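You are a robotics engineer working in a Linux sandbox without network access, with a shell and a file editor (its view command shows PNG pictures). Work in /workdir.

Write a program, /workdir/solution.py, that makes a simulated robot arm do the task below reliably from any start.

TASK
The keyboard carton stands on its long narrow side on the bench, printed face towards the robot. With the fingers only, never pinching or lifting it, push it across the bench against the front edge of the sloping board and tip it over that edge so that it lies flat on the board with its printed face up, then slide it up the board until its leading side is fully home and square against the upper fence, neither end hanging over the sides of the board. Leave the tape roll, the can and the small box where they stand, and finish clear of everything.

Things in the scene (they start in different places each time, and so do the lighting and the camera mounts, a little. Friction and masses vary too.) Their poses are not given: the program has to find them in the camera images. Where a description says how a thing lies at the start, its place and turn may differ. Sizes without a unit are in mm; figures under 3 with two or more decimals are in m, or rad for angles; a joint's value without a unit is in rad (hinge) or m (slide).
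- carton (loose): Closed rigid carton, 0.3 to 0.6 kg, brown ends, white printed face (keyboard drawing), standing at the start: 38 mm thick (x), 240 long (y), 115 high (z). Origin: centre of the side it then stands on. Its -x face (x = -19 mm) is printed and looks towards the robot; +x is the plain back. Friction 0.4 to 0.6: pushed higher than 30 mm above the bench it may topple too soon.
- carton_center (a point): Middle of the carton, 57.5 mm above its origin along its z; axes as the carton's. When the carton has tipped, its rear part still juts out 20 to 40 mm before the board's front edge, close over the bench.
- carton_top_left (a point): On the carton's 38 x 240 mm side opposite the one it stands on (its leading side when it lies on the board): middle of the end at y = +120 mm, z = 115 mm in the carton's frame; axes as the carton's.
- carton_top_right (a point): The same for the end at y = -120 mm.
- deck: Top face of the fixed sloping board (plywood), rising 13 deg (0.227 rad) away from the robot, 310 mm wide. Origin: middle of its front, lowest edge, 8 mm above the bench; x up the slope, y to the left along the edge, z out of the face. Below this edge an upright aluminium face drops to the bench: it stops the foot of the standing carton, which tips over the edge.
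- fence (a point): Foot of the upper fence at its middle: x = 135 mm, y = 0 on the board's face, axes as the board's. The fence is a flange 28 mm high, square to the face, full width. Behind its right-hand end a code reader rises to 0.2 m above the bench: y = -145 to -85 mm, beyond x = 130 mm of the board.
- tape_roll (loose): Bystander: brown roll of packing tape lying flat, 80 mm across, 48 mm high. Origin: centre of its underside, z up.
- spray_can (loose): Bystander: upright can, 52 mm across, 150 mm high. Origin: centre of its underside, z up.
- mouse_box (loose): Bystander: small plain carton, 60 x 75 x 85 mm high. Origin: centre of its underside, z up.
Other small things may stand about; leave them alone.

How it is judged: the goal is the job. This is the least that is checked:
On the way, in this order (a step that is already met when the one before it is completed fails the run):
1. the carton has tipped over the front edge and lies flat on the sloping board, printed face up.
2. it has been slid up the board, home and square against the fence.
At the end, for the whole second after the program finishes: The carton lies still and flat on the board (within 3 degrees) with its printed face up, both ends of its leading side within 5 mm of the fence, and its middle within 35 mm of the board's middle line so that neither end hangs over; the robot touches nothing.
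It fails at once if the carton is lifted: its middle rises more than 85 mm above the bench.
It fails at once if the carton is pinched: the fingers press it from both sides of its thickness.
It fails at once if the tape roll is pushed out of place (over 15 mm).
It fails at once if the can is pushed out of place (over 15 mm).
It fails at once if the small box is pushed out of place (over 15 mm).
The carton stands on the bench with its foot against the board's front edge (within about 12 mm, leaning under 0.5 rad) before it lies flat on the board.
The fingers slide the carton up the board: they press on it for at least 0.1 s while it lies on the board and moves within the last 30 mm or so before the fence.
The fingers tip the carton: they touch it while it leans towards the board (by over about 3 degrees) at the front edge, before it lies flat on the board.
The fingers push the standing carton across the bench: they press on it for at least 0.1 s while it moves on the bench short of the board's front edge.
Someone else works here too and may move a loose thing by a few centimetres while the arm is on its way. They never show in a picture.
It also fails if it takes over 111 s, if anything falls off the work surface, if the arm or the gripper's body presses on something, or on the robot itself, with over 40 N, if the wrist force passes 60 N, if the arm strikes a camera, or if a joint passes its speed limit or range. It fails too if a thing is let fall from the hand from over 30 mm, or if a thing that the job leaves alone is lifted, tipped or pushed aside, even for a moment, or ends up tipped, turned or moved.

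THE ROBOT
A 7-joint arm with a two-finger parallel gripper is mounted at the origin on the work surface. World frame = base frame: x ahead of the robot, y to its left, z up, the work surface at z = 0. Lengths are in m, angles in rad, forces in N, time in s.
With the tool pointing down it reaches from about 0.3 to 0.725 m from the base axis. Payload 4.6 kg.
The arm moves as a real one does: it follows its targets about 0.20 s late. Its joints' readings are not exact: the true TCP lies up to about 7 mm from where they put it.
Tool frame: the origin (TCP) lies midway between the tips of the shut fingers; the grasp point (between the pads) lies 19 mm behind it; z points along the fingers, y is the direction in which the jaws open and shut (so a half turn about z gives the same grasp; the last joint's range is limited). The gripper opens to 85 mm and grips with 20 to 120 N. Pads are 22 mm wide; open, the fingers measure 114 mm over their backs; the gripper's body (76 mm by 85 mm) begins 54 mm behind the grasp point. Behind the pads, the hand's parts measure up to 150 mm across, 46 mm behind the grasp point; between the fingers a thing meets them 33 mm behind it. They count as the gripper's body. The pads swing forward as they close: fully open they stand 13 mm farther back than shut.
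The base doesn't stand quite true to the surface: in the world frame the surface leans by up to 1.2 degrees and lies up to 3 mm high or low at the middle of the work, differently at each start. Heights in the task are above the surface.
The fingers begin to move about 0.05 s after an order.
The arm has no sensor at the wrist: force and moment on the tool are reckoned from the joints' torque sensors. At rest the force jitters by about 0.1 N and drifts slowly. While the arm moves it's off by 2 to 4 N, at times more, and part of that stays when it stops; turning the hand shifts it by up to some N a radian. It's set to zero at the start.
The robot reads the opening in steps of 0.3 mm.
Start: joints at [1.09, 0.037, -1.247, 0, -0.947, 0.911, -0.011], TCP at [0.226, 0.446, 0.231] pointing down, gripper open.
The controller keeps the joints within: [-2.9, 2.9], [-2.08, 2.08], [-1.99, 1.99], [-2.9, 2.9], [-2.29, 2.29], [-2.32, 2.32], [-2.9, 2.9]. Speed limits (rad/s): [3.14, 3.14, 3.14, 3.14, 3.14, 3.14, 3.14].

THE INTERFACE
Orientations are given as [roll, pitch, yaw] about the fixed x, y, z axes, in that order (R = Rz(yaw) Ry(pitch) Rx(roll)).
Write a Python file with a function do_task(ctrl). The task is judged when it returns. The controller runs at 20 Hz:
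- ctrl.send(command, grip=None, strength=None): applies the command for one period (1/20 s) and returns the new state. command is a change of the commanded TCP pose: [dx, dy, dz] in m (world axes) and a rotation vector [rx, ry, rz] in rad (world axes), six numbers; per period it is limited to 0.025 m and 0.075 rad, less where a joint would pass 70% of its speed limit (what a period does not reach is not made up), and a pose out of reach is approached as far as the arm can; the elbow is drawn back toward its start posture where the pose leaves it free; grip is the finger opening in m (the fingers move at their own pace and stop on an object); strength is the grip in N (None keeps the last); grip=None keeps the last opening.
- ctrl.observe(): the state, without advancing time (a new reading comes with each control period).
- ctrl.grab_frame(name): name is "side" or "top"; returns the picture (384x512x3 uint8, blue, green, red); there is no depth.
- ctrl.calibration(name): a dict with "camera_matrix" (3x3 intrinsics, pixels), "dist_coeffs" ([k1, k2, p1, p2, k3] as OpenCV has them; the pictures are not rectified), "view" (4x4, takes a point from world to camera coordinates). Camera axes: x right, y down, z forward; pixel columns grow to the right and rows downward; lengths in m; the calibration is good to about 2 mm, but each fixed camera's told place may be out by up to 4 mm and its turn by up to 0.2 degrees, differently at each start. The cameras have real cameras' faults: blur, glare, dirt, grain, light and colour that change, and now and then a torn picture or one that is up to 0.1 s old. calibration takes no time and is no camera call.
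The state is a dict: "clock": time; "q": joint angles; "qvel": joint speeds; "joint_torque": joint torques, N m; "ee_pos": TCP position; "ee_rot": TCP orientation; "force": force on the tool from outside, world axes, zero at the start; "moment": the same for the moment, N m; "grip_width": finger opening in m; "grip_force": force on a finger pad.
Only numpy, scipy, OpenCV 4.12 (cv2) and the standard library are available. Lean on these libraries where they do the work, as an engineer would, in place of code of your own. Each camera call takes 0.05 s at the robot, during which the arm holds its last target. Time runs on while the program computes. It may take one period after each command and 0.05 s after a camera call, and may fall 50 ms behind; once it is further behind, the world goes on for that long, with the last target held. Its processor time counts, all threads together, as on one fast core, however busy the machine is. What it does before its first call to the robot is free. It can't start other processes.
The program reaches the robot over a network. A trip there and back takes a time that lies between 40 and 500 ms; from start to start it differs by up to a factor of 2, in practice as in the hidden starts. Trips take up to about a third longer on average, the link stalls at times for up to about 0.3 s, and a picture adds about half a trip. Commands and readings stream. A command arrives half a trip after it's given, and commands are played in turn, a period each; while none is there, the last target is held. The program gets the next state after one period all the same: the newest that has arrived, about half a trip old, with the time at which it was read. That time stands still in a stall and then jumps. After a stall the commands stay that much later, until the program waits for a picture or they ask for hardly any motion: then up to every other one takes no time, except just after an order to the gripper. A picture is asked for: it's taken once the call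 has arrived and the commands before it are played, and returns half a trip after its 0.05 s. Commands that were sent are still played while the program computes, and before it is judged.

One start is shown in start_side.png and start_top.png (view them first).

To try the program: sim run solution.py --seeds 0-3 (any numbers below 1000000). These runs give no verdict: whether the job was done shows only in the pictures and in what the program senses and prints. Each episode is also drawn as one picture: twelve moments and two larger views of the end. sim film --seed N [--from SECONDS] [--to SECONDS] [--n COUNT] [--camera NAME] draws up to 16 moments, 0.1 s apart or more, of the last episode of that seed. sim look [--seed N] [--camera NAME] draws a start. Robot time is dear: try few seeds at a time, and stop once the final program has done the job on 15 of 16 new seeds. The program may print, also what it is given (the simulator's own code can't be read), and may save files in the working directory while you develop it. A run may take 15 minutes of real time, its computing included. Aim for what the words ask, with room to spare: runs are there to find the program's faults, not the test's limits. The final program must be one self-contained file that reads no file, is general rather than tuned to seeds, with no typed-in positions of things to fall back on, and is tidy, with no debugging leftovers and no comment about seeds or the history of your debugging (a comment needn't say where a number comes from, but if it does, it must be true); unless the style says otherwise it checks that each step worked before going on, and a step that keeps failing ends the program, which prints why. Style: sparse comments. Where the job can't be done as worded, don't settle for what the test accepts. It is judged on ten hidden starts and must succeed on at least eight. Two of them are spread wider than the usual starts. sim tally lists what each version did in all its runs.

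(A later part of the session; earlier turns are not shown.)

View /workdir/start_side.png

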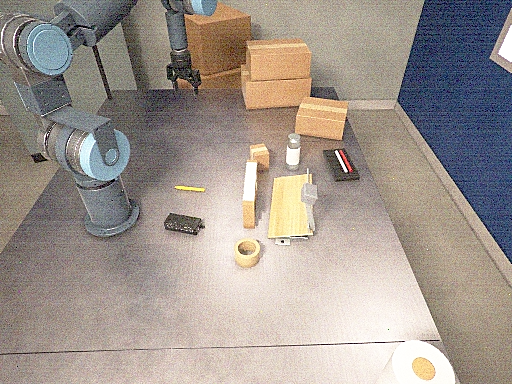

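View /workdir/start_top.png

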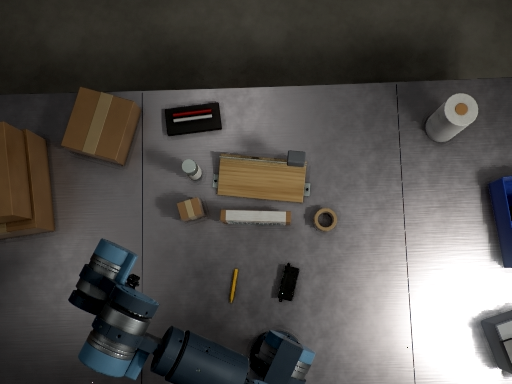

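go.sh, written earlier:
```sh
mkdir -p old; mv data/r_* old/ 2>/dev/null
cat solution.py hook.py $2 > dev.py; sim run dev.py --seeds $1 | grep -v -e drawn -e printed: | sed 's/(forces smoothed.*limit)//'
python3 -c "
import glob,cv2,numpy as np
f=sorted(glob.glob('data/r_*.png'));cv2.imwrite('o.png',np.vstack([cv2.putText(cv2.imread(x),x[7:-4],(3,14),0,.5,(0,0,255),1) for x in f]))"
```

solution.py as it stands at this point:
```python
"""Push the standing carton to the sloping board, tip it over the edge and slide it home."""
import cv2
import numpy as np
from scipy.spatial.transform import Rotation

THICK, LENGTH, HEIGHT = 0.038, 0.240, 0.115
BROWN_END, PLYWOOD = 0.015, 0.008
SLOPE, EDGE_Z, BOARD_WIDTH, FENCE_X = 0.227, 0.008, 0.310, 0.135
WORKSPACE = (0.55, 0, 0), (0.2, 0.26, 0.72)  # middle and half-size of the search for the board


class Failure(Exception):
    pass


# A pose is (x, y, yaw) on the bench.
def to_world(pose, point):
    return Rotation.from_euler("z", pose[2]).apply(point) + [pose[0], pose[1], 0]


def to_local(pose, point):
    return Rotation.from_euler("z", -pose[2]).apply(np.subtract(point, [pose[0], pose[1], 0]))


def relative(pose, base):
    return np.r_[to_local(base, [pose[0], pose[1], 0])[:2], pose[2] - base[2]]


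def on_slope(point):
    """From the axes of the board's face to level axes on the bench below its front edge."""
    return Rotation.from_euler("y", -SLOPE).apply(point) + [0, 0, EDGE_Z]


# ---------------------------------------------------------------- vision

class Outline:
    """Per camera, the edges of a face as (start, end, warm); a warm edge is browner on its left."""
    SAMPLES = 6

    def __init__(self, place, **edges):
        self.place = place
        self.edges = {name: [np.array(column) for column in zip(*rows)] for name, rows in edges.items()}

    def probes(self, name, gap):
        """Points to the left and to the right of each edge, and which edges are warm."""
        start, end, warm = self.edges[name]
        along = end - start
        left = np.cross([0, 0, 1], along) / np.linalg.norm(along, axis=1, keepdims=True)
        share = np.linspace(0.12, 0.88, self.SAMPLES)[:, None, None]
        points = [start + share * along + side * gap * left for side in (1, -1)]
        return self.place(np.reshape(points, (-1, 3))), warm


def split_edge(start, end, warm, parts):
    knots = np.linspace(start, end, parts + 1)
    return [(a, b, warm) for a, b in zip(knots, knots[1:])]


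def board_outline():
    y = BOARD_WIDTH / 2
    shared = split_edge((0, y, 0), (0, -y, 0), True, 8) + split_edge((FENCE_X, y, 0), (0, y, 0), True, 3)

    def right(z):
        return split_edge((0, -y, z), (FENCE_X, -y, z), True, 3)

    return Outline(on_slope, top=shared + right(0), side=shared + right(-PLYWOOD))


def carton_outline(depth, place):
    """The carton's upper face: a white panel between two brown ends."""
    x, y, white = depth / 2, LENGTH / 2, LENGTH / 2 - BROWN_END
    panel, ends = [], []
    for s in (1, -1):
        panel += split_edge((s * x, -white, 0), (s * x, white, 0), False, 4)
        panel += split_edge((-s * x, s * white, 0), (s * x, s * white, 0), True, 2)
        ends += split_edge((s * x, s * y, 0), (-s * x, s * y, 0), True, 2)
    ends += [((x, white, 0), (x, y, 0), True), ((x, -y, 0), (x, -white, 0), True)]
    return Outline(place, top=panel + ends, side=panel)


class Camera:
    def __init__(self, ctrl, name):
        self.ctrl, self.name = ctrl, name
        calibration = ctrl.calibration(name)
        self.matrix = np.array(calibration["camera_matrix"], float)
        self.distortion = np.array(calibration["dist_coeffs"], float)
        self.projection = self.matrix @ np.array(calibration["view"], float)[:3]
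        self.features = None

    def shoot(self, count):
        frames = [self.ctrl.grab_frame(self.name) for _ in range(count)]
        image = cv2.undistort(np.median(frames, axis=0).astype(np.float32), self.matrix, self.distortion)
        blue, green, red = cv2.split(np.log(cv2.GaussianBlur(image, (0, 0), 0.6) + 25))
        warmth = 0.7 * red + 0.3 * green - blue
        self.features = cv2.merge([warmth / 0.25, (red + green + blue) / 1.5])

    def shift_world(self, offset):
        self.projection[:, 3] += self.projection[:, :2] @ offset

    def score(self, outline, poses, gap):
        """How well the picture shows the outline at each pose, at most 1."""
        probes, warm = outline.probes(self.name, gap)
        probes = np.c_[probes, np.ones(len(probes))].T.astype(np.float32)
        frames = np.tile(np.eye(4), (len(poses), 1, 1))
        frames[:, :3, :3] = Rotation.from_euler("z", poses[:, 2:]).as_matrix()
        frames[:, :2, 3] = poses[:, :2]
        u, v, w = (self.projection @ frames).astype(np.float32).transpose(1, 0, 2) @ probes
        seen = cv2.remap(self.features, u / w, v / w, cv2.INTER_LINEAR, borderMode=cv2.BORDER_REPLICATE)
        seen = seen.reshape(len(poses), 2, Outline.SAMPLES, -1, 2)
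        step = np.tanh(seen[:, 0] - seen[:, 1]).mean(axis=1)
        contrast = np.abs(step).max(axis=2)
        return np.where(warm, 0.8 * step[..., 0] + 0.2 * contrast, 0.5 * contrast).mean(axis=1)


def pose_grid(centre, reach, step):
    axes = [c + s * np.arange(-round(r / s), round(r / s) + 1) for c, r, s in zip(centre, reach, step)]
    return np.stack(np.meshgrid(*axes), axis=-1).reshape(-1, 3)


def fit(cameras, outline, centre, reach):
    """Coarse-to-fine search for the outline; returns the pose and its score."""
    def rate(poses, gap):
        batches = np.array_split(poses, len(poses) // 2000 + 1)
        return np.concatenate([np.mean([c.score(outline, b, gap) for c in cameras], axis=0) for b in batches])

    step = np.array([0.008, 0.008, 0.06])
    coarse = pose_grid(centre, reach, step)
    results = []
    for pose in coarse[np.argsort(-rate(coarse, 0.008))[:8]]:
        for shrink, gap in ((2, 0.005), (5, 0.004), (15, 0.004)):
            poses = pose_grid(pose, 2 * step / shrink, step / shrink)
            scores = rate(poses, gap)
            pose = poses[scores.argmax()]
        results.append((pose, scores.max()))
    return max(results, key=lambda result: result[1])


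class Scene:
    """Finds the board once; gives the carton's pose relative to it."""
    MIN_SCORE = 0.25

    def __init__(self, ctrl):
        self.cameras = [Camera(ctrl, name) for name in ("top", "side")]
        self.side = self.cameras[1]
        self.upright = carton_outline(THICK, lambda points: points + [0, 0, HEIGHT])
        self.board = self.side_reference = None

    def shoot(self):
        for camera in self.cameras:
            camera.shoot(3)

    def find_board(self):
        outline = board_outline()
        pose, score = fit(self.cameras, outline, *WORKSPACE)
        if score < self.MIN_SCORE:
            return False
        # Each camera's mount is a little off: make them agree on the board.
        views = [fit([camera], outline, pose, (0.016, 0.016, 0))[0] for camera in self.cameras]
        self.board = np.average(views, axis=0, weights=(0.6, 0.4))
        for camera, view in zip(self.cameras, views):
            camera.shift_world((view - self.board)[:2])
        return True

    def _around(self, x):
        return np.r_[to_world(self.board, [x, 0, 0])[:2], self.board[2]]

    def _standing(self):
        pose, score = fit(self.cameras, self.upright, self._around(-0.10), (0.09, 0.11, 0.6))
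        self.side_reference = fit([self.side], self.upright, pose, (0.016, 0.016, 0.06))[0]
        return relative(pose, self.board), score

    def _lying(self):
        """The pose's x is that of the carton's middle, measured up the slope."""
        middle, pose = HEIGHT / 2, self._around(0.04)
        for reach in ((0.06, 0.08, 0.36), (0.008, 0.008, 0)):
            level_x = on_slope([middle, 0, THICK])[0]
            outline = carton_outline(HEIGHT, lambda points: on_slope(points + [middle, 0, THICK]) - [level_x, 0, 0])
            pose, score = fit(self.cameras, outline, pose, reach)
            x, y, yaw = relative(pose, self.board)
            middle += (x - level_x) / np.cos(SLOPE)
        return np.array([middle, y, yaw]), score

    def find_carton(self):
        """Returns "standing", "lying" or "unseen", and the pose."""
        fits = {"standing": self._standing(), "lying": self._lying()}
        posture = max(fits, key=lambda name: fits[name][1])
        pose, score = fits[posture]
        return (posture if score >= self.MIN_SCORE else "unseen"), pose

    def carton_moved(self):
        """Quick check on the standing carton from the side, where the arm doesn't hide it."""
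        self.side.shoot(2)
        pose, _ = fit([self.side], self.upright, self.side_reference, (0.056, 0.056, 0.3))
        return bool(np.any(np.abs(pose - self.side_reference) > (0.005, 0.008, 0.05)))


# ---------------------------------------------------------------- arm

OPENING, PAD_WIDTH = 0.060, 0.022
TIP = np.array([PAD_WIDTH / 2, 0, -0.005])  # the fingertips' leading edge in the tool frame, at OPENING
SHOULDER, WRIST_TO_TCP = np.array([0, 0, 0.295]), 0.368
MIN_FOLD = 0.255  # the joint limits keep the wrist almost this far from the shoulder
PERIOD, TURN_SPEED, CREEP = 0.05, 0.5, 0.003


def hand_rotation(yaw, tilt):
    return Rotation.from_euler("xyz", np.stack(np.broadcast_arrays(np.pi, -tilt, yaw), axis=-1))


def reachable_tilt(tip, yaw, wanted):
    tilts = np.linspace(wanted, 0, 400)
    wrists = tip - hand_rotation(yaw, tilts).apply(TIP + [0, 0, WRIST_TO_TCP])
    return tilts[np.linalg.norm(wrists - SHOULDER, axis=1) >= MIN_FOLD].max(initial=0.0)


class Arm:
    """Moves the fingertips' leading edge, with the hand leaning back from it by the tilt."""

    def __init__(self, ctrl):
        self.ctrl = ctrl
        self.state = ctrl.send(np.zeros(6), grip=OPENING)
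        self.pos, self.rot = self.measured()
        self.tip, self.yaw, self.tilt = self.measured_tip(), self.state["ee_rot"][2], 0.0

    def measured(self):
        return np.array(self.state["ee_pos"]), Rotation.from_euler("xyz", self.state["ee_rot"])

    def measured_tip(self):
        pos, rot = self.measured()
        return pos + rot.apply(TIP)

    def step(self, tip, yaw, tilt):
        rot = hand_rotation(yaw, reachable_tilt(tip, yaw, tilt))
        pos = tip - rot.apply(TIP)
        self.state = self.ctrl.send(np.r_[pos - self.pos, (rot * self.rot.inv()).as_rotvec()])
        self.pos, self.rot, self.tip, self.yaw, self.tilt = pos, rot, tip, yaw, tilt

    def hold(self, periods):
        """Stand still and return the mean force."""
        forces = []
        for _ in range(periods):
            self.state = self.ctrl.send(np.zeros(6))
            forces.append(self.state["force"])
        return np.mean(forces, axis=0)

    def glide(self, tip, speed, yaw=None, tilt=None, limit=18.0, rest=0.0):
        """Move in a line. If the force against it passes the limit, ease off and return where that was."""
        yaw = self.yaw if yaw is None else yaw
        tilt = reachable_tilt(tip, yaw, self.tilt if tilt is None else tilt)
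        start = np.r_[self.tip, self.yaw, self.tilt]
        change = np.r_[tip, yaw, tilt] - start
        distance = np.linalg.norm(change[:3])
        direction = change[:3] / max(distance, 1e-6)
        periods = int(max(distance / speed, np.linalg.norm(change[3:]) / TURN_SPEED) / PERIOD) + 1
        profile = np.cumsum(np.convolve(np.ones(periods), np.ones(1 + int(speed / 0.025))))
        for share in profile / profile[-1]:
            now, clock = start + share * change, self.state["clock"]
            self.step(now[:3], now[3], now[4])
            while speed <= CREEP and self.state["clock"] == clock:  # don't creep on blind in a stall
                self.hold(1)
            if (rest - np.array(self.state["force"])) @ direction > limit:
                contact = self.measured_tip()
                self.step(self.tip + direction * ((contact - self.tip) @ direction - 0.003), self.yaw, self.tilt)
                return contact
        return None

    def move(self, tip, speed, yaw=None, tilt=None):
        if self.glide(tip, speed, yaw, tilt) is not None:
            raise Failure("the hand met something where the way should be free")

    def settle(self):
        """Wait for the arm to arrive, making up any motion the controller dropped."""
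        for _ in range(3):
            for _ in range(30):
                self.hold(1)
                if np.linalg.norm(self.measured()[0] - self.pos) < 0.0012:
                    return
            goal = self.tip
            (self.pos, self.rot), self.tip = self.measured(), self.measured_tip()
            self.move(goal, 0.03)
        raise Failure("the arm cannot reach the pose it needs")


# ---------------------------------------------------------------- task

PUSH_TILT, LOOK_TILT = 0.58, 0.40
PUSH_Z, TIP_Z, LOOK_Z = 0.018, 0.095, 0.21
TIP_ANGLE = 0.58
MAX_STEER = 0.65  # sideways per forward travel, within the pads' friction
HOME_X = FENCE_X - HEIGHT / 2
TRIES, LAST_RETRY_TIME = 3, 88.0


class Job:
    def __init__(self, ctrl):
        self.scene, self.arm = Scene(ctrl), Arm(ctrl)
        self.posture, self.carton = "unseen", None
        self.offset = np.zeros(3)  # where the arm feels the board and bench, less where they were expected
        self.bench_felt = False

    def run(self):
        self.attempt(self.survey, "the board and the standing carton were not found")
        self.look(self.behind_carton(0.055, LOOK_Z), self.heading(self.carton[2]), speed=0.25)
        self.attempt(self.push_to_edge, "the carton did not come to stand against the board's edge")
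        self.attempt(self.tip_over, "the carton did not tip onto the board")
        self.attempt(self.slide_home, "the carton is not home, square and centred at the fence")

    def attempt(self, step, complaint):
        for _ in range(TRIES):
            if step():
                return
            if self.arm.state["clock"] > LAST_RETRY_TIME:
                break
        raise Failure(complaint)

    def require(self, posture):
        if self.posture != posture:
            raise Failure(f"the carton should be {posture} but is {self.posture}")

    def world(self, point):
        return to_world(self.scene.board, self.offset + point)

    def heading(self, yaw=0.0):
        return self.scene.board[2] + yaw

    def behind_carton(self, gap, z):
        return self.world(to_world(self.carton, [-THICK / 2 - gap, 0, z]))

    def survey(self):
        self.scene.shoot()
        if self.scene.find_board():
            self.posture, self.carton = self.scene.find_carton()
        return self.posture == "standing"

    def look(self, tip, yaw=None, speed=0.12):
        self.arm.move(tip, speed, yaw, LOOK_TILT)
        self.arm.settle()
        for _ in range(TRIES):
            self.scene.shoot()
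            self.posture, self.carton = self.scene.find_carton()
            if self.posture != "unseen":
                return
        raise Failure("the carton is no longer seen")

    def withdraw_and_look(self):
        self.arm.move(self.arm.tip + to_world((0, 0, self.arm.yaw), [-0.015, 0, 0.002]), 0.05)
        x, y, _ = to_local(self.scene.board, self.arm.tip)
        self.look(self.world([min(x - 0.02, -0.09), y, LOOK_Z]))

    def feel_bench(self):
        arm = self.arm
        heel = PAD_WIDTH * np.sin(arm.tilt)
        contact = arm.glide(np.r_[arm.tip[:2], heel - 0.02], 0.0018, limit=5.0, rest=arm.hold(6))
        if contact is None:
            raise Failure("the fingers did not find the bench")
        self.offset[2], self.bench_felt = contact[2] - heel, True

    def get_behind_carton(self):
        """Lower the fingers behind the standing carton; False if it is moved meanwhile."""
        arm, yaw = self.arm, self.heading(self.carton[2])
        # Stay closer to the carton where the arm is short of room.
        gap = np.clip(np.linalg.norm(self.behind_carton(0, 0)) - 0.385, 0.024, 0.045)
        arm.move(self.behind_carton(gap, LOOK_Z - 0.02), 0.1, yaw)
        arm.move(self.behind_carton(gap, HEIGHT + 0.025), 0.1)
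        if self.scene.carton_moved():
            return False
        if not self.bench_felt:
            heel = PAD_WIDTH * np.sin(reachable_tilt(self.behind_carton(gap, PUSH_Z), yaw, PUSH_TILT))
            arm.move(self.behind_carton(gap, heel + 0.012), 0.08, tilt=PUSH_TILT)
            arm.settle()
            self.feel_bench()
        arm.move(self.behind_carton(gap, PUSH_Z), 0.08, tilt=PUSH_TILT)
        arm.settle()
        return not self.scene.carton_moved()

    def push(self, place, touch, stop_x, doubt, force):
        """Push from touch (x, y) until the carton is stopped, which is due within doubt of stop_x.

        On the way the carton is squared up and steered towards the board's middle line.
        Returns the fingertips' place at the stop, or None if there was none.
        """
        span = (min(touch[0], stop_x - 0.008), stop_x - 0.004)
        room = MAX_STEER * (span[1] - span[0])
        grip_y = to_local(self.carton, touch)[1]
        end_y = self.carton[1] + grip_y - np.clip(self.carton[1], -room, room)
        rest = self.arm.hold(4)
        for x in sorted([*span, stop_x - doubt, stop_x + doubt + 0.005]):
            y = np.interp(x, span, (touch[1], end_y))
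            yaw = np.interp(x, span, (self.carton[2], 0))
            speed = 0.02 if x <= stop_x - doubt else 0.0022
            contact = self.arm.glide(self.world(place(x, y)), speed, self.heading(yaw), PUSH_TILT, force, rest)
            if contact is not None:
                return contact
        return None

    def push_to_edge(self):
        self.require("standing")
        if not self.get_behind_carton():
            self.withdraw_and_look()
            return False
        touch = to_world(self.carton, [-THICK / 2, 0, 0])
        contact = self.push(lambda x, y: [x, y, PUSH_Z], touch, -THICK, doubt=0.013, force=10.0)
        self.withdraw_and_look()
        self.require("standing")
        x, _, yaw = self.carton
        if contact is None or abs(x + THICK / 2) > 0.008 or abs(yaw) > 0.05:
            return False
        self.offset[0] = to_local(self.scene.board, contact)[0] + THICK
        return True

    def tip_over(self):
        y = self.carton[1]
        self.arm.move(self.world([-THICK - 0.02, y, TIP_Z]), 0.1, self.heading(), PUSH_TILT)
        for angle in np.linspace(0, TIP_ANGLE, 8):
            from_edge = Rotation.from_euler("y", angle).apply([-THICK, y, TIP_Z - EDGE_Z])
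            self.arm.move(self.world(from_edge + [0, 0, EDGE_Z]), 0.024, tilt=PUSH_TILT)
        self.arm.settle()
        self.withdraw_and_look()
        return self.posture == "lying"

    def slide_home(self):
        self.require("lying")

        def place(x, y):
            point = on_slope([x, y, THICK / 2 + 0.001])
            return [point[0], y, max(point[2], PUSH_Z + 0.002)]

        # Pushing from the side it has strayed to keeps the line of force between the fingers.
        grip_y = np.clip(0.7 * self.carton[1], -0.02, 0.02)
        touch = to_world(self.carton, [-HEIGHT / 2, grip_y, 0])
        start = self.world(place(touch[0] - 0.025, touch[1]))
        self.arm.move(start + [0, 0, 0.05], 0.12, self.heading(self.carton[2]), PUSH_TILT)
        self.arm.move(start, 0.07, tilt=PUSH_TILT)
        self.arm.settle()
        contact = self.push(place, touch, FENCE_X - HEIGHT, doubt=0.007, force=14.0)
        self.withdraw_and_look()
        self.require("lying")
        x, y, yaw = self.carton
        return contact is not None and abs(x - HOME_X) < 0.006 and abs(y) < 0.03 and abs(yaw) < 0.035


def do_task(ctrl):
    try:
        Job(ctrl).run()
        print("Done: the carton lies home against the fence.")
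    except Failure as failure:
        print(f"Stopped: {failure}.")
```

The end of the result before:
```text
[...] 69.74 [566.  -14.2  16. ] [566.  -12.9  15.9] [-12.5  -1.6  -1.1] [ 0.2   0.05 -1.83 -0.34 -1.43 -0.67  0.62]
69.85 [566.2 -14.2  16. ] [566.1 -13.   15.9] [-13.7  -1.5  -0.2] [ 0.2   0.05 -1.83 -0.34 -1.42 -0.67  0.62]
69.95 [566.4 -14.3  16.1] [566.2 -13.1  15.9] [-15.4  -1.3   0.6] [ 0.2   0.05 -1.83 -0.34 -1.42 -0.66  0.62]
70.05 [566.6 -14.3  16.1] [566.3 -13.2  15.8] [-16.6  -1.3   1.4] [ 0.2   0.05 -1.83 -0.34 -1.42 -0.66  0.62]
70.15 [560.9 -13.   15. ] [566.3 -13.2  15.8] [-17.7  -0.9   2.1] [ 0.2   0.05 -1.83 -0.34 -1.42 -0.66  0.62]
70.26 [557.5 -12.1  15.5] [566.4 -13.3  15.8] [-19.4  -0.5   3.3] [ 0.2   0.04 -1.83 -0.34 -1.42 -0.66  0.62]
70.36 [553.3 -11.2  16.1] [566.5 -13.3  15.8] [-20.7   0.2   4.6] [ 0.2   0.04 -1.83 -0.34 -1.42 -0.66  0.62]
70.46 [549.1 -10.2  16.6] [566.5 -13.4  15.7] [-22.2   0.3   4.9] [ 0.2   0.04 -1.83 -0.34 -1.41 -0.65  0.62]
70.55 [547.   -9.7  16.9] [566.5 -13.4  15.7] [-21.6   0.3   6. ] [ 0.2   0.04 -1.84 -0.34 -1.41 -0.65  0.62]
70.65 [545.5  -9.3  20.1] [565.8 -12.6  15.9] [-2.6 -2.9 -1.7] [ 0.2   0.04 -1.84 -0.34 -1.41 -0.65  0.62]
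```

```bash
cd /workdir; python3 - <<'E'
s=open('solution.py').read()
a=s.index('SHOULDER, WRIST');b=s.index('PERIOD, TURN')
s=s[:a]+'''SHOULDER = np.array([0, 0, 0.295])
UPPER_ARM, FOREARM, WRIST_LINK, WRIST_TO_TCP = 0.277, 0.396, 0.139, 0.368
ELBOW_FOLD, WRIST_FOLD = 1.98, 2.19  # joints 3 and 5, a little inside their limits
'''+s[b:]
a=s.index('def reachable_tilt');b=s.index('class Arm')
s=s[:a]+'''def can_fold_to(wrists, hand_axes):
    """Whether the arm can draw its wrist in this close to the shoulder with the hand pointing so.

    Fully folded, the wrist's distance fixes how far the forearm is rolled, one way or the other.
    The hand must point between the two planes in which the wrist then bends.
    """
    forearm, aside, inward = Rotation.from_euler("y", ELBOW_FOLD).apply(np.eye(3)[::-1])
    hub = [0, 0, UPPER_ARM] + (FOREARM + WRIST_LINK * np.cos(WRIST_FOLD)) * forearm
    radius = WRIST_LINK * np.sin(WRIST_FOLD)
    cos_roll = (np.sum(wrists**2, axis=1) - hub @ hub - radius**2) / (2 * radius * hub @ inward)
    x, y, z = wrists.T
    sides = []
    for sign in (1, -1):
        roll = sign * np.arccos(np.clip(cos_roll, 0, 1))[:, None]
        spoke = np.cos(roll) * inward + np.sin(roll) * aside
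        u, v, w = (hub + radius * spoke).T
        ahead = np.sqrt(np.maximum(x**2 + y**2 - v**2, 0))
        pitch, swing = np.arctan2(ahead, z) - np.arctan2(u, w), np.arctan2(y, x) - np.arctan2(v, ahead)
        normals = Rotation.from_euler("yz", np.c_[pitch, swing]).apply(np.cross(forearm, spoke))
        sides.append(np.sum(normals * hand_axes, axis=1))
    return (cos_roll < 0) | ((cos_roll < 1) & (sides[0] * sides[1] <= 0))


def reachable_tilt(tip, yaw, wanted):
    tilts = np.linspace(0, wanted, 400)
    rots = hand_rotation(yaw, tilts)
    wrists = tip - rots.apply(TIP + [0, 0, WRIST_TO_TCP]) - SHOULDER
    return tilts[np.logical_and.accumulate(can_fold_to(wrists, rots.apply([0, 0, 1])))].max(initial=0.0)


'''+s[b:]
s=s.replace("0.0018, limit=5.0","0.0014, limit=4.5").replace("heel + 0.012","heel + 0.010")
open('solution.py','w').write(s)
E
cat > ik.py <<'E'
from solution import *
from scipy.optimize import least_squares
import time
ax=np.eye(3)[[2,1,1,2,1,1,2]]*np.array([1,1,-1,1,-1,1,1])[:,None]
Lk=np.array([[0,.0043,.2953],[0,.0043,.2773],[0,.0043,.1979],[0,-.0024,.1979],[0,-.0024,.1393],[0,-.0024,.1839],[0,0,.1839]])
def fk(q):
    R=np.eye(3);p=0
    for j in range(7): R=R@cv2.Rodrigues(ax[j]*q[j])[0];p=p+R@Lk[j]
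    return p,R@np.diag([-1,-1,1])
for z in(.015,.21):
 for x in(.35,.39,.41,.44,.48,.55):
  row=[]
  for yaw in(-35,-25,-12,0,12,25,35):
    tip=np.array([x,0,z]);t=reachable_tilt(tip,np.radians(yaw),.58 if z<.1 else .4);v=np.array([0,0,0,-1.5,-.4,0.])
    for tt in np.linspace(0,t,6):
        R=hand_rotation(np.radians(yaw),tt);P=tip-R.apply(TIP)
        def f(v):
            p,r=fk(np.insert(v,2,-1.99));return np.r_[p-P,(r-R.as_matrix()).ravel()*.3]
        o=least_squares(f,v);v=o.x
    row.append('%2.0f q5 %.2f q4 %5.2f%s'%(np.degrees(t),v[3],v[2],'!' if o.cost>1e-8 else ' '))
  print(z,x,'|'.join(row))
t=time.time();[reachable_tilt(tip,0,.5) for _ in range(100)];print((time.time()-t)*10,'ms')
E
python3 ik.py
```

```text
0.015 0.35 20 q5 -2.14 q4 -0.36 |18 q5 -2.13 q4 -0.25 |16 q5 -2.13 q4 -0.11 |16 q5 -2.12 q4  0.01 |16 q5 -2.13 q4  0.13 |18 q5 -2.12 q4  0.26 |20 q5 -2.13 q4  0.37 
0.015 0.39 28 q5 -2.15 q4 -0.57 |24 q5 -2.14 q4 -0.41 |22 q5 -2.13 q4 -0.21 |22 q5 -2.13 q4  0.02 |22 q5 -2.13 q4  0.23 |24 q5 -2.12 q4  0.42 |28 q5 -2.12 q4  0.55 
0.015 0.41 31 q5 -2.16 q4 -0.68 |27 q5 -2.13 q4 -0.51 |25 q5 -2.13 q4 -0.27 |25 q5 -2.13 q4  0.02 |25 q5 -2.13 q4  0.30 |27 q5 -2.12 q4  0.51 |31 q5 -2.11 q4  0.65 
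0.015 0.44 33 q5 -1.88 q4 -0.68 |32 q5 -2.15 q4 -0.67 |30 q5 -2.12 q4 -0.41 |30 q5 -2.12 q4  0.04 |30 q5 -2.12 q4  0.44 |32 q5 -2.10 q4  0.65 |33 q5 -1.87 q4  0.66 
0.015 0.48 33 q5 -1.53 q4 -0.64 |33 q5 -1.77 q4 -0.64 |33 q5 -1.93 q4 -0.52 |33 q5 -1.85 q4  0.04 |33 q5 -1.94 q4  0.53 |33 q5 -1.76 q4  0.63 |33 q5 -1.53 q4  0.63 
0.015 0.55 33 q5 -1.00 q4 -0.62 |33 q5 -1.18 q4 -0.56 |33 q5 2.47 q4 -1.23 |33 q5 -1.29 q4  0.02 |33 q5 2.39 q4  1.10 |33 q5 2.17 q4  1.12 |33 q5 -0.99 q4  0.61 
0.21 0.35 23 q5 -1.33 q4 -0.37 |23 q5 -1.42 q4 -0.31 |23 q5 -1.48 q4 -0.17 |23 q5 -1.49 q4  0.02 |23 q5 -1.48 q4  0.20 |23 q5 -1.42 q4  0.33 |23 q5 -1.34 q4  0.39 
0.21 0.39 23 q5 -1.12 q4 -0.35 |23 q5 -1.21 q4 -0.29 |23 q5 -1.28 q4 -0.15 |23 q5 -1.30 q4  0.01 |23 q5 -1.28 q4  0.17 |23 q5 -1.22 q4  0.30 |23 q5 -1.12 q4  0.36 
0.21 0.41 23 q5 -1.01 q4 -0.34 |23 q5 -1.11 q4 -0.27 |23 q5 -1.18 q4 -0.14 |23 q5 -1.20 q4  0.01 |23 q5 -1.18 q4  0.16 |23 q5 -1.11 q4  0.29 |23 q5 -1.01 q4  0.35 
0.21 0.44 23 q5 -0.84 q4 -0.33 |23 q5 -0.94 q4 -0.26 |23 q5 -1.01 q4 -0.13 |23 q5 -1.04 q4  0.01 |23 q5 -1.01 q4  0.15 |23 q5 -0.93 q4  0.27 |23 q5 -0.83 q4  0.33 
0.21 0.48 23 q5 -0.57 q4 -0.31 |23 q5 2.13 q4 -0.27 |23 q5 2.24 q4 -0.14 |23 q5 2.26 q4  0.01 |23 q5 -0.77 q4  0.14 |23 q5 -0.68 q4  0.26 |23 q5 1.95 q4  0.35 
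0.21 0.55 23 q5 1.34 q4 -0.32 |23 q5 1.56 q4 -0.25 |23 q5 -0.26 q4 -0.12 |23 q5 -0.29 q4  0.01 |23 q5 -0.25 q4  0.13 |23 q5 1.51 q4  0.26 |23 q5 0.12 q4  0.30 
1.2109017372131348 ms
```

```bash
cd /workdir; bash go.sh 0,2,5,7,8,9
```

View /workdir/o.png

```text
seed 0: ran (75.79 s, 1.02 s of it while the program computed)
  peaks : {'wrist_N': 27.34, 'joint_speed': 0.45}
    board [499.7 -10.2 -15.5]
    t0 stand [-69.1  14.4   5.4] 0.44 lie [ 77.3 -34.6  -1.1] 0.18
    t8 stand [-68.2  14.1   5.2] 0.45 lie [ 77.7 -36.2  -0.7] 0.19
      stop vs expected -1.8 offset [ 0.  0. -2.]
    t41 stand [-18.5   1.3  -0.5] 0.38 lie [ 79.7 -36.2  -0.2] 0.20
    t53 stand [-15.   -1.3  -1.1] 0.16 lie [38.8  1.7 -0.2] 0.33
      stop vs expected -0.5 offset [-1.8  0.  -2. ]
    t70 stand [-195.8   81.9    3.1] 0.15 lie [77.9 -1.8 -0.7] 0.32
    Done: the carton lies home against the fence.
seed 2: ran (78.58 s, 0.97 s of it while the program computed)
  peaks : {'wrist_N': 20.37, 'joint_speed': 0.44}
    board [564.5 -10.8 -13.3]
    t0 stand [-72.5   7.6  -9.9] 0.47 lie [ 73.8 -35.   -0.7] 0.18
    t8 stand [-72.5   7.6  -9.9] 0.47 lie [ 74.2 -34.4  -0.5] 0.18
      stop vs expected -5.8 offset [ 0.   0.  -5.8]
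    t44 stand [-19.8  -2.1  -0.7] 0.42 lie [80.5 33.4 -0.5] 0.19
    t56 stand [-14.3  -4.4  -0.1] 0.18 lie [40.9 -1.5  0.5] 0.37
      stop vs expected -0.3 offset [-5.8  0.  -5.8]
    t73 stand [-101.7   98.8  -19.9] 0.15 lie [80.2 -1.2 -0.5] 0.36
    Done: the carton lies home against the fence.
seed 5: ran (73.74 s, 0.96 s of it while the program computed)
  peaks : {'wrist_N': 23.21, 'joint_speed': 0.29}
    board [591.4  70.3  -6.9]
    t0 stand [-78.3  -3.5 -10.5] 0.42 lie [ 77.  -36.5   0.5] 0.17
    t7 stand [-78.3  -3.5 -10.3] 0.43 lie [ 77.  -36.5   0.5] 0.17
      stop vs expected 2.5 offset [ 0.   0.  -4.8]
    t43 stand [-16.4  -0.9   0. ] 0.37 lie [ 76.1 -36.1   0.9] 0.21
    t54 stand [-16.8  -8.2  -0.3] 0.17 lie [41.  -0.2 -0.2] 0.36
      stop vs expected -0.4 offset [ 2.5  0.  -4.8]
    t69 stand [-38.5  91.   14. ] 0.17 lie [80.5 -0.9  0. ] 0.38
    Done: the carton lies home against the fence.
seed 7: ran (73.52 s, 1.01 s of it while the program computed)
  peaks : {'wrist_N': 25.37, 'joint_speed': 0.32}
    board [511.3  79.3  -8.8]
    t0 stand [-73.6  12.7   7.3] 0.50 lie [ 77.2 -34.5   0. ] 0.23
    t7 stand [-73.6  12.7   7.3] 0.50 lie [ 77.1 -33.9   0.2] 0.23
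      stop vs expected 1.2 offset [ 0.   0.  -3.4]
    t42 stand [-16.2   0.8  -0.2] 0.46 lie [ 76.8 -34.    0.3] 0.22
    t53 stand [-14.4  -7.5   1.3] 0.20 lie [42.4  1.6 -0.5] 0.40
      stop vs expected -0.3 offset [ 1.2  0.  -3.4]
    t69 stand [  4.2 -68.3   9.6] 0.16 lie [80.7 -1.  -0.9] 0.39
    Done: the carton lies home against the fence.
seed 8: ran (73.32 s, 0.98 s of it while the program computed)
  peaks : {'wrist_N': 21.77, 'joint_speed': 0.37}
    board [517.4  15.8   9.1]
    t0 stand [-67.5  -2.7  -2.8] 0.54 lie [ 76.7 -32.5  -0.7] 0.21
    t7 stand [-67.6  -3.3  -2.5] 0.52 lie [ 76.7 -32.   -0.5] 0.21
      stop vs expected 1.5 offset [ 0.   0.  -4.4]
    t42 stand [-18.6  -0.8   0.9] 0.42 lie [76.8 31.2  0.5] 0.30
    t53 stand [-16.2  -1.2  -0.7] 0.18 lie [38.9 -1.   0.2] 0.44
      stop vs expected -0.3 offset [ 1.5  0.  -4.4]
    t69 stand [ -28.2 -101.9   -7.9] 0.17 lie [77.1 -0.7 -0.8] 0.50
    Done: the carton lies home against the fence.
seed 9: ran (78.53 s, 0.88 s of it while the program computed)
  peaks : {'wrist_N': 23.26, 'joint_speed': 0.42}
    board [590.7   6.8   9.4]
    t0 stand [-65.   19.1   9.6] 0.40 lie [-31.8  22.4   7.9] 0.17
    t7 stand [-65.   19.1   9.4] 0.42 lie [ 83.2 -28.9   0. ] 0.16
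      stop vs expected 1.8 offset [ 0.   0.  -5.2]
    t45 stand [-13.2   3.5  -0.2] 0.38 lie [ 83.7 -29.2  -0.2] 0.21
    t56 stand [-64.7 106.9  -6.5] 0.16 lie [43.2  3.5 -0.7] 0.32
      stop vs expected -0.6 offset [ 1.8  0.  -5.2]
    t73 stand [-62.7 102.8  -6.3] 0.16 lie [83.4 -1.4 -0.5] 0.37
    Done: the carton lies home against the fence.
6 run
```

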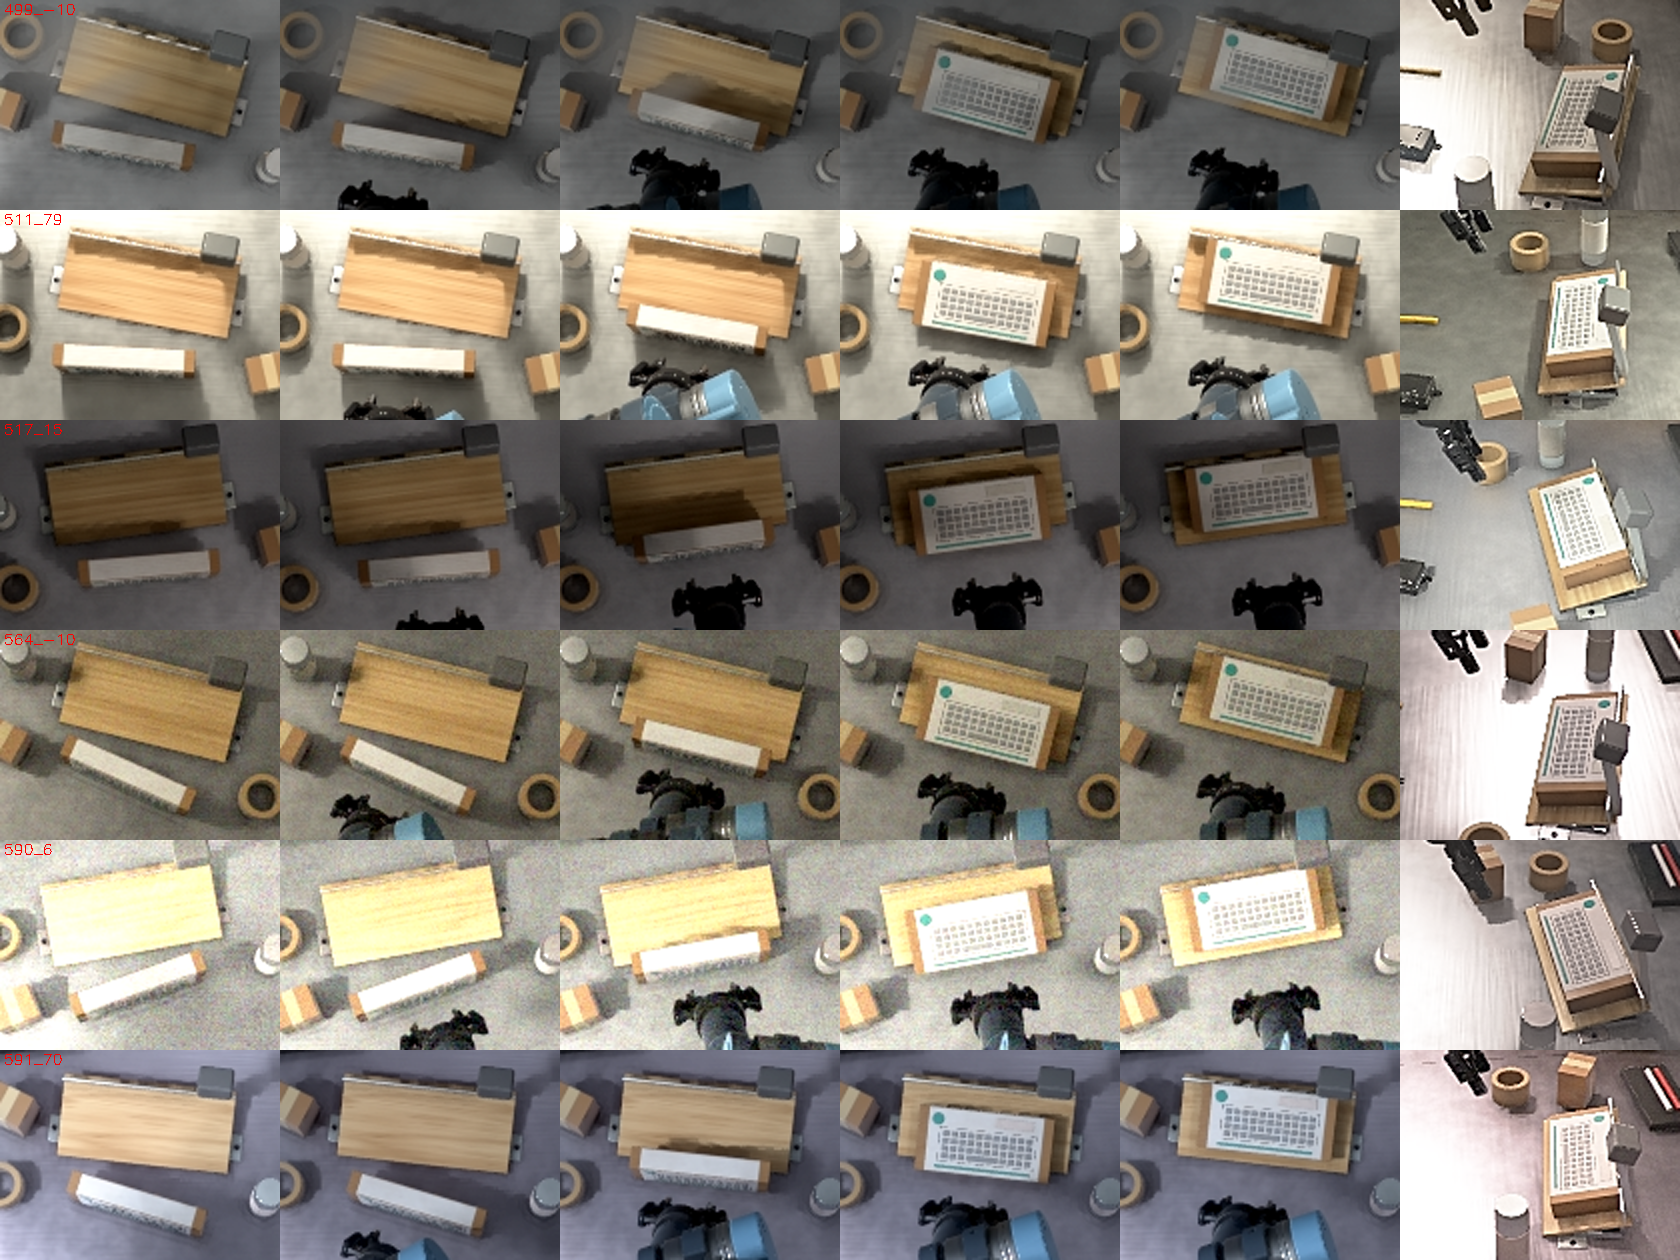

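```bash
cd /workdir; python3 - <<'E'
s=open('solution.py').read()
def R(a,b):
    global s
    assert s.count(a)==1,a
    s=s.replace(a,b)
R('def carton_outline(depth, place):','def carton_outline(depth, place, on_bench):')
R('two brown ends."""','two brown ends, which stand out only on the bench."""')
R('top=panel + ends, side','top=panel + ends if on_bench else panel, side')
R('points + [0, 0, HEIGHT])','points + [0, 0, HEIGHT], on_bench=True)')
R('''            level_x = on_slope([middle, 0, THICK])[0]
            outline = carton_outline(HEIGHT, lambda points: on_slope(points + [middle, 0, THICK]) - [level_x, 0, 0])
''','''            face = [middle, 0, THICK]
            level_x = on_slope(face)[0]
            outline = carton_outline(HEIGHT, lambda points: on_slope(points + face) - [level_x, 0, 0], on_bench=False)
''')
R('MIN_SCORE = 0.25','MIN_SCORE = 0.22')
R('-0.09), y, LOOK_Z','-0.11), y, LOOK_Z')
R('abs(x + THICK / 2) > 0.008 or abs(yaw) > 0.05','not -0.007 < x + THICK / 2 < 0.014 or abs(yaw) > 0.05')
R('''[0] + THICK
''','''[0] + THICK
        self.edge_seen_at = x + THICK / 2
''')
R('''        self.bench_felt = False
''','''        self.bench_felt, self.edge_seen_at = False, 0.0
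''')
R('[-HEIGHT / 2, grip_y, 0])','[-HEIGHT / 2 - self.edge_seen_at, grip_y, 0])')
R('''        x, y, yaw = self.carton
        return contact is not None and abs(x - HOME_X) < 0.006 and abs(y) < 0.03 and abs(yaw) < 0.035
''','''        if contact is None:
            return False
        x, y, yaw = self.carton
        gap_felt = place(FENCE_X - HEIGHT, 0)[0] + self.offset[0] - to_local(self.scene.board, contact)[0]
        gap_seen = FENCE_X + self.edge_seen_at - x - HEIGHT / 2
        return gap_felt < 0.003 and gap_seen < 0.006 and abs(y) < 0.03 and abs(yaw) < 0.035
''')
R('HOME_X = FENCE_X - HEIGHT / 2\n','')
open('solution.py','w').write(s)
E
cat > tv2.py <<'E'
from solution import *
import pickle,glob
np.set_printoptions(precision=1,suppress=True);U=np.array([1e3,1e3,57.3])
for f in sorted(glob.glob('data/r_*.pkl')):
    _,FR,cal=pickle.load(open(f,'rb'))
    st=[i for i in range(len(FR)) if FR[i][0]=='top' and (i==0 or FR[i-1][0]!='top')]
    class C:
        def calibration(s,n): return cal[n]
        def grab_frame(s,n): s.i+=1;return FR[s.i-1][1]
    c=C();S=Scene(c);o=[]
    for i in st:
        c.i=i;S.shoot()
        if i==0:S.find_board();continue
        a,b=S._standing(),S._lying();o.append('%.2f/%.2f %s'%(a[1],b[1],max(a,b,key=lambda r:r[1])[0]*U))
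    print(f[7:],*o)
E
python3 tv2.py
cat > stress.py <<'E'

_push=Job.push
def push(s,place,touch,stop_x,**k):
    if stop_x<0:
        s.carton=s.carton.copy(); s.carton[1]=-0.05*np.sign(s.carton[1]); print('steering away on purpose')
    return _push(s,place,touch,stop_x,**k)
Job.push=push
_m=Scene.carton_moved
def m(s):
    s.n=getattr(s,'n',0)+1
    return _m(s) or s.n==2
Scene.carton_moved=m
E
bash go.sh 7,4 stress.py
```

View /workdir/o.png

```text
499_-10.pkl 0.45/0.15 [-68.2  14.1   5.2] 0.38/0.17 [-18.5   1.3  -0.5] 0.16/0.40 [39.4  1.6 -0.2] 0.15/0.37 [78.6 -2.2 -0.5]
511_79.pkl 0.50/0.18 [-73.6  12.7   7.3] 0.46/0.19 [-16.2   0.8  -0.2] 0.20/0.47 [42.9  1.7  0. ] 0.16/0.45 [81.4 -1.5 -1.1]
517_15.pkl 0.52/0.18 [-67.6  -3.3  -2.5] 0.42/0.25 [-18.6  -0.8   0.9] 0.18/0.52 [38.8 -1.3  0. ] 0.17/0.54 [77.8 -0.3 -0.5]
564_-10.pkl 0.47/0.16 [-72.5   7.6  -9.9] 0.42/0.16 [-19.8  -2.1  -0.7] 0.18/0.45 [40.9 -1.2  0.2] 0.15/0.43 [80.7 -0.8 -0.5]
590_6.pkl 0.42/0.17 [-65.   19.1   9.4] 0.38/0.20 [-13.2   3.5  -0.2] 0.16/0.35 [43.3  4.  -0.5] 0.16/0.39 [83.8 -0.6 -0.7]
591_70.pkl 0.43/0.15 [-78.3  -3.5 -10.3] 0.37/0.19 [-16.4  -0.9   0. ] 0.17/0.42 [40.5 -0.6 -0.5] 0.17/0.43 [80.9 -1.4 -0.3]
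seed 7: ran (87.79 s, 1.07 s of it while the program computed)
  peaks : {'wrist_N': 28.17, 'joint_speed': 0.25}
    board [511.3  79.3  -8.8]
    t0 stand [-73.6  12.7   7.3] 0.50 lie [ 77.  -31.3   0.2] 0.18
    t7 stand [-73.6  12.7   7.3] 0.50 lie [ 77.2 -29.1   0. ] 0.18
    t30 stand [-73.6  12.7   7.3] 0.50 lie [ 77.2 -26.1   0. ] 0.18
    steering away on purpose
      stop vs expected 1.4 offset [ 0.   0.  -3.4]
    t55 stand [-15.9  42.4   0.2] 0.46 lie [ 76.5 -25.1  -0.9] 0.18
    t66 stand [-13.8  32.5  -0.2] 0.20 lie [42.8 44.   0. ] 0.47
      stop vs expected -0.3 offset [ 1.4  0.  -3.4]
    t83 stand [  9.  -49.   25.2] 0.16 lie [82.  20.5 -0.6] 0.45
    Done: the carton lies home against the fence.
seed 4: ran (91.09 s, 1.05 s of it while the program computed)
  peaks : {'wrist_N': 22.21, 'joint_speed': 0.31}
    board [595.5   3.7 -13.8]
    t0 stand [-67.6  -4.4  -7.1] 0.46 lie [-21.6  -6.4  -8.9] 0.19
    t8 stand [-67.6  -4.4  -7.1] 0.45 lie [ 80.  -80.4   0.6] 0.17
    t30 stand [-67.6  -4.4  -7.3] 0.45 lie [-19.7  -7.  -10.1] 0.18
    steering away on purpose
      stop vs expected 4.6 offset [ 0.   0.  -1.9]
    t57 stand [-12.9 -29.1   0.5] 0.41 lie [ 80.2 -16.6   0.7] 0.19
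    t69 stand [  3.5 -33.4  12.6] 0.21 lie [ 42.7 -26.7  -0.2] 0.46
      stop vs expected -0.6 offset [ 4.6  0.  -1.9]
    t86 stand [-2.5 -9.   9.9] 0.15 lie [80.6 -6.9 -0.5] 0.44
    Done: the carton lies home against the fence.
2 run
```

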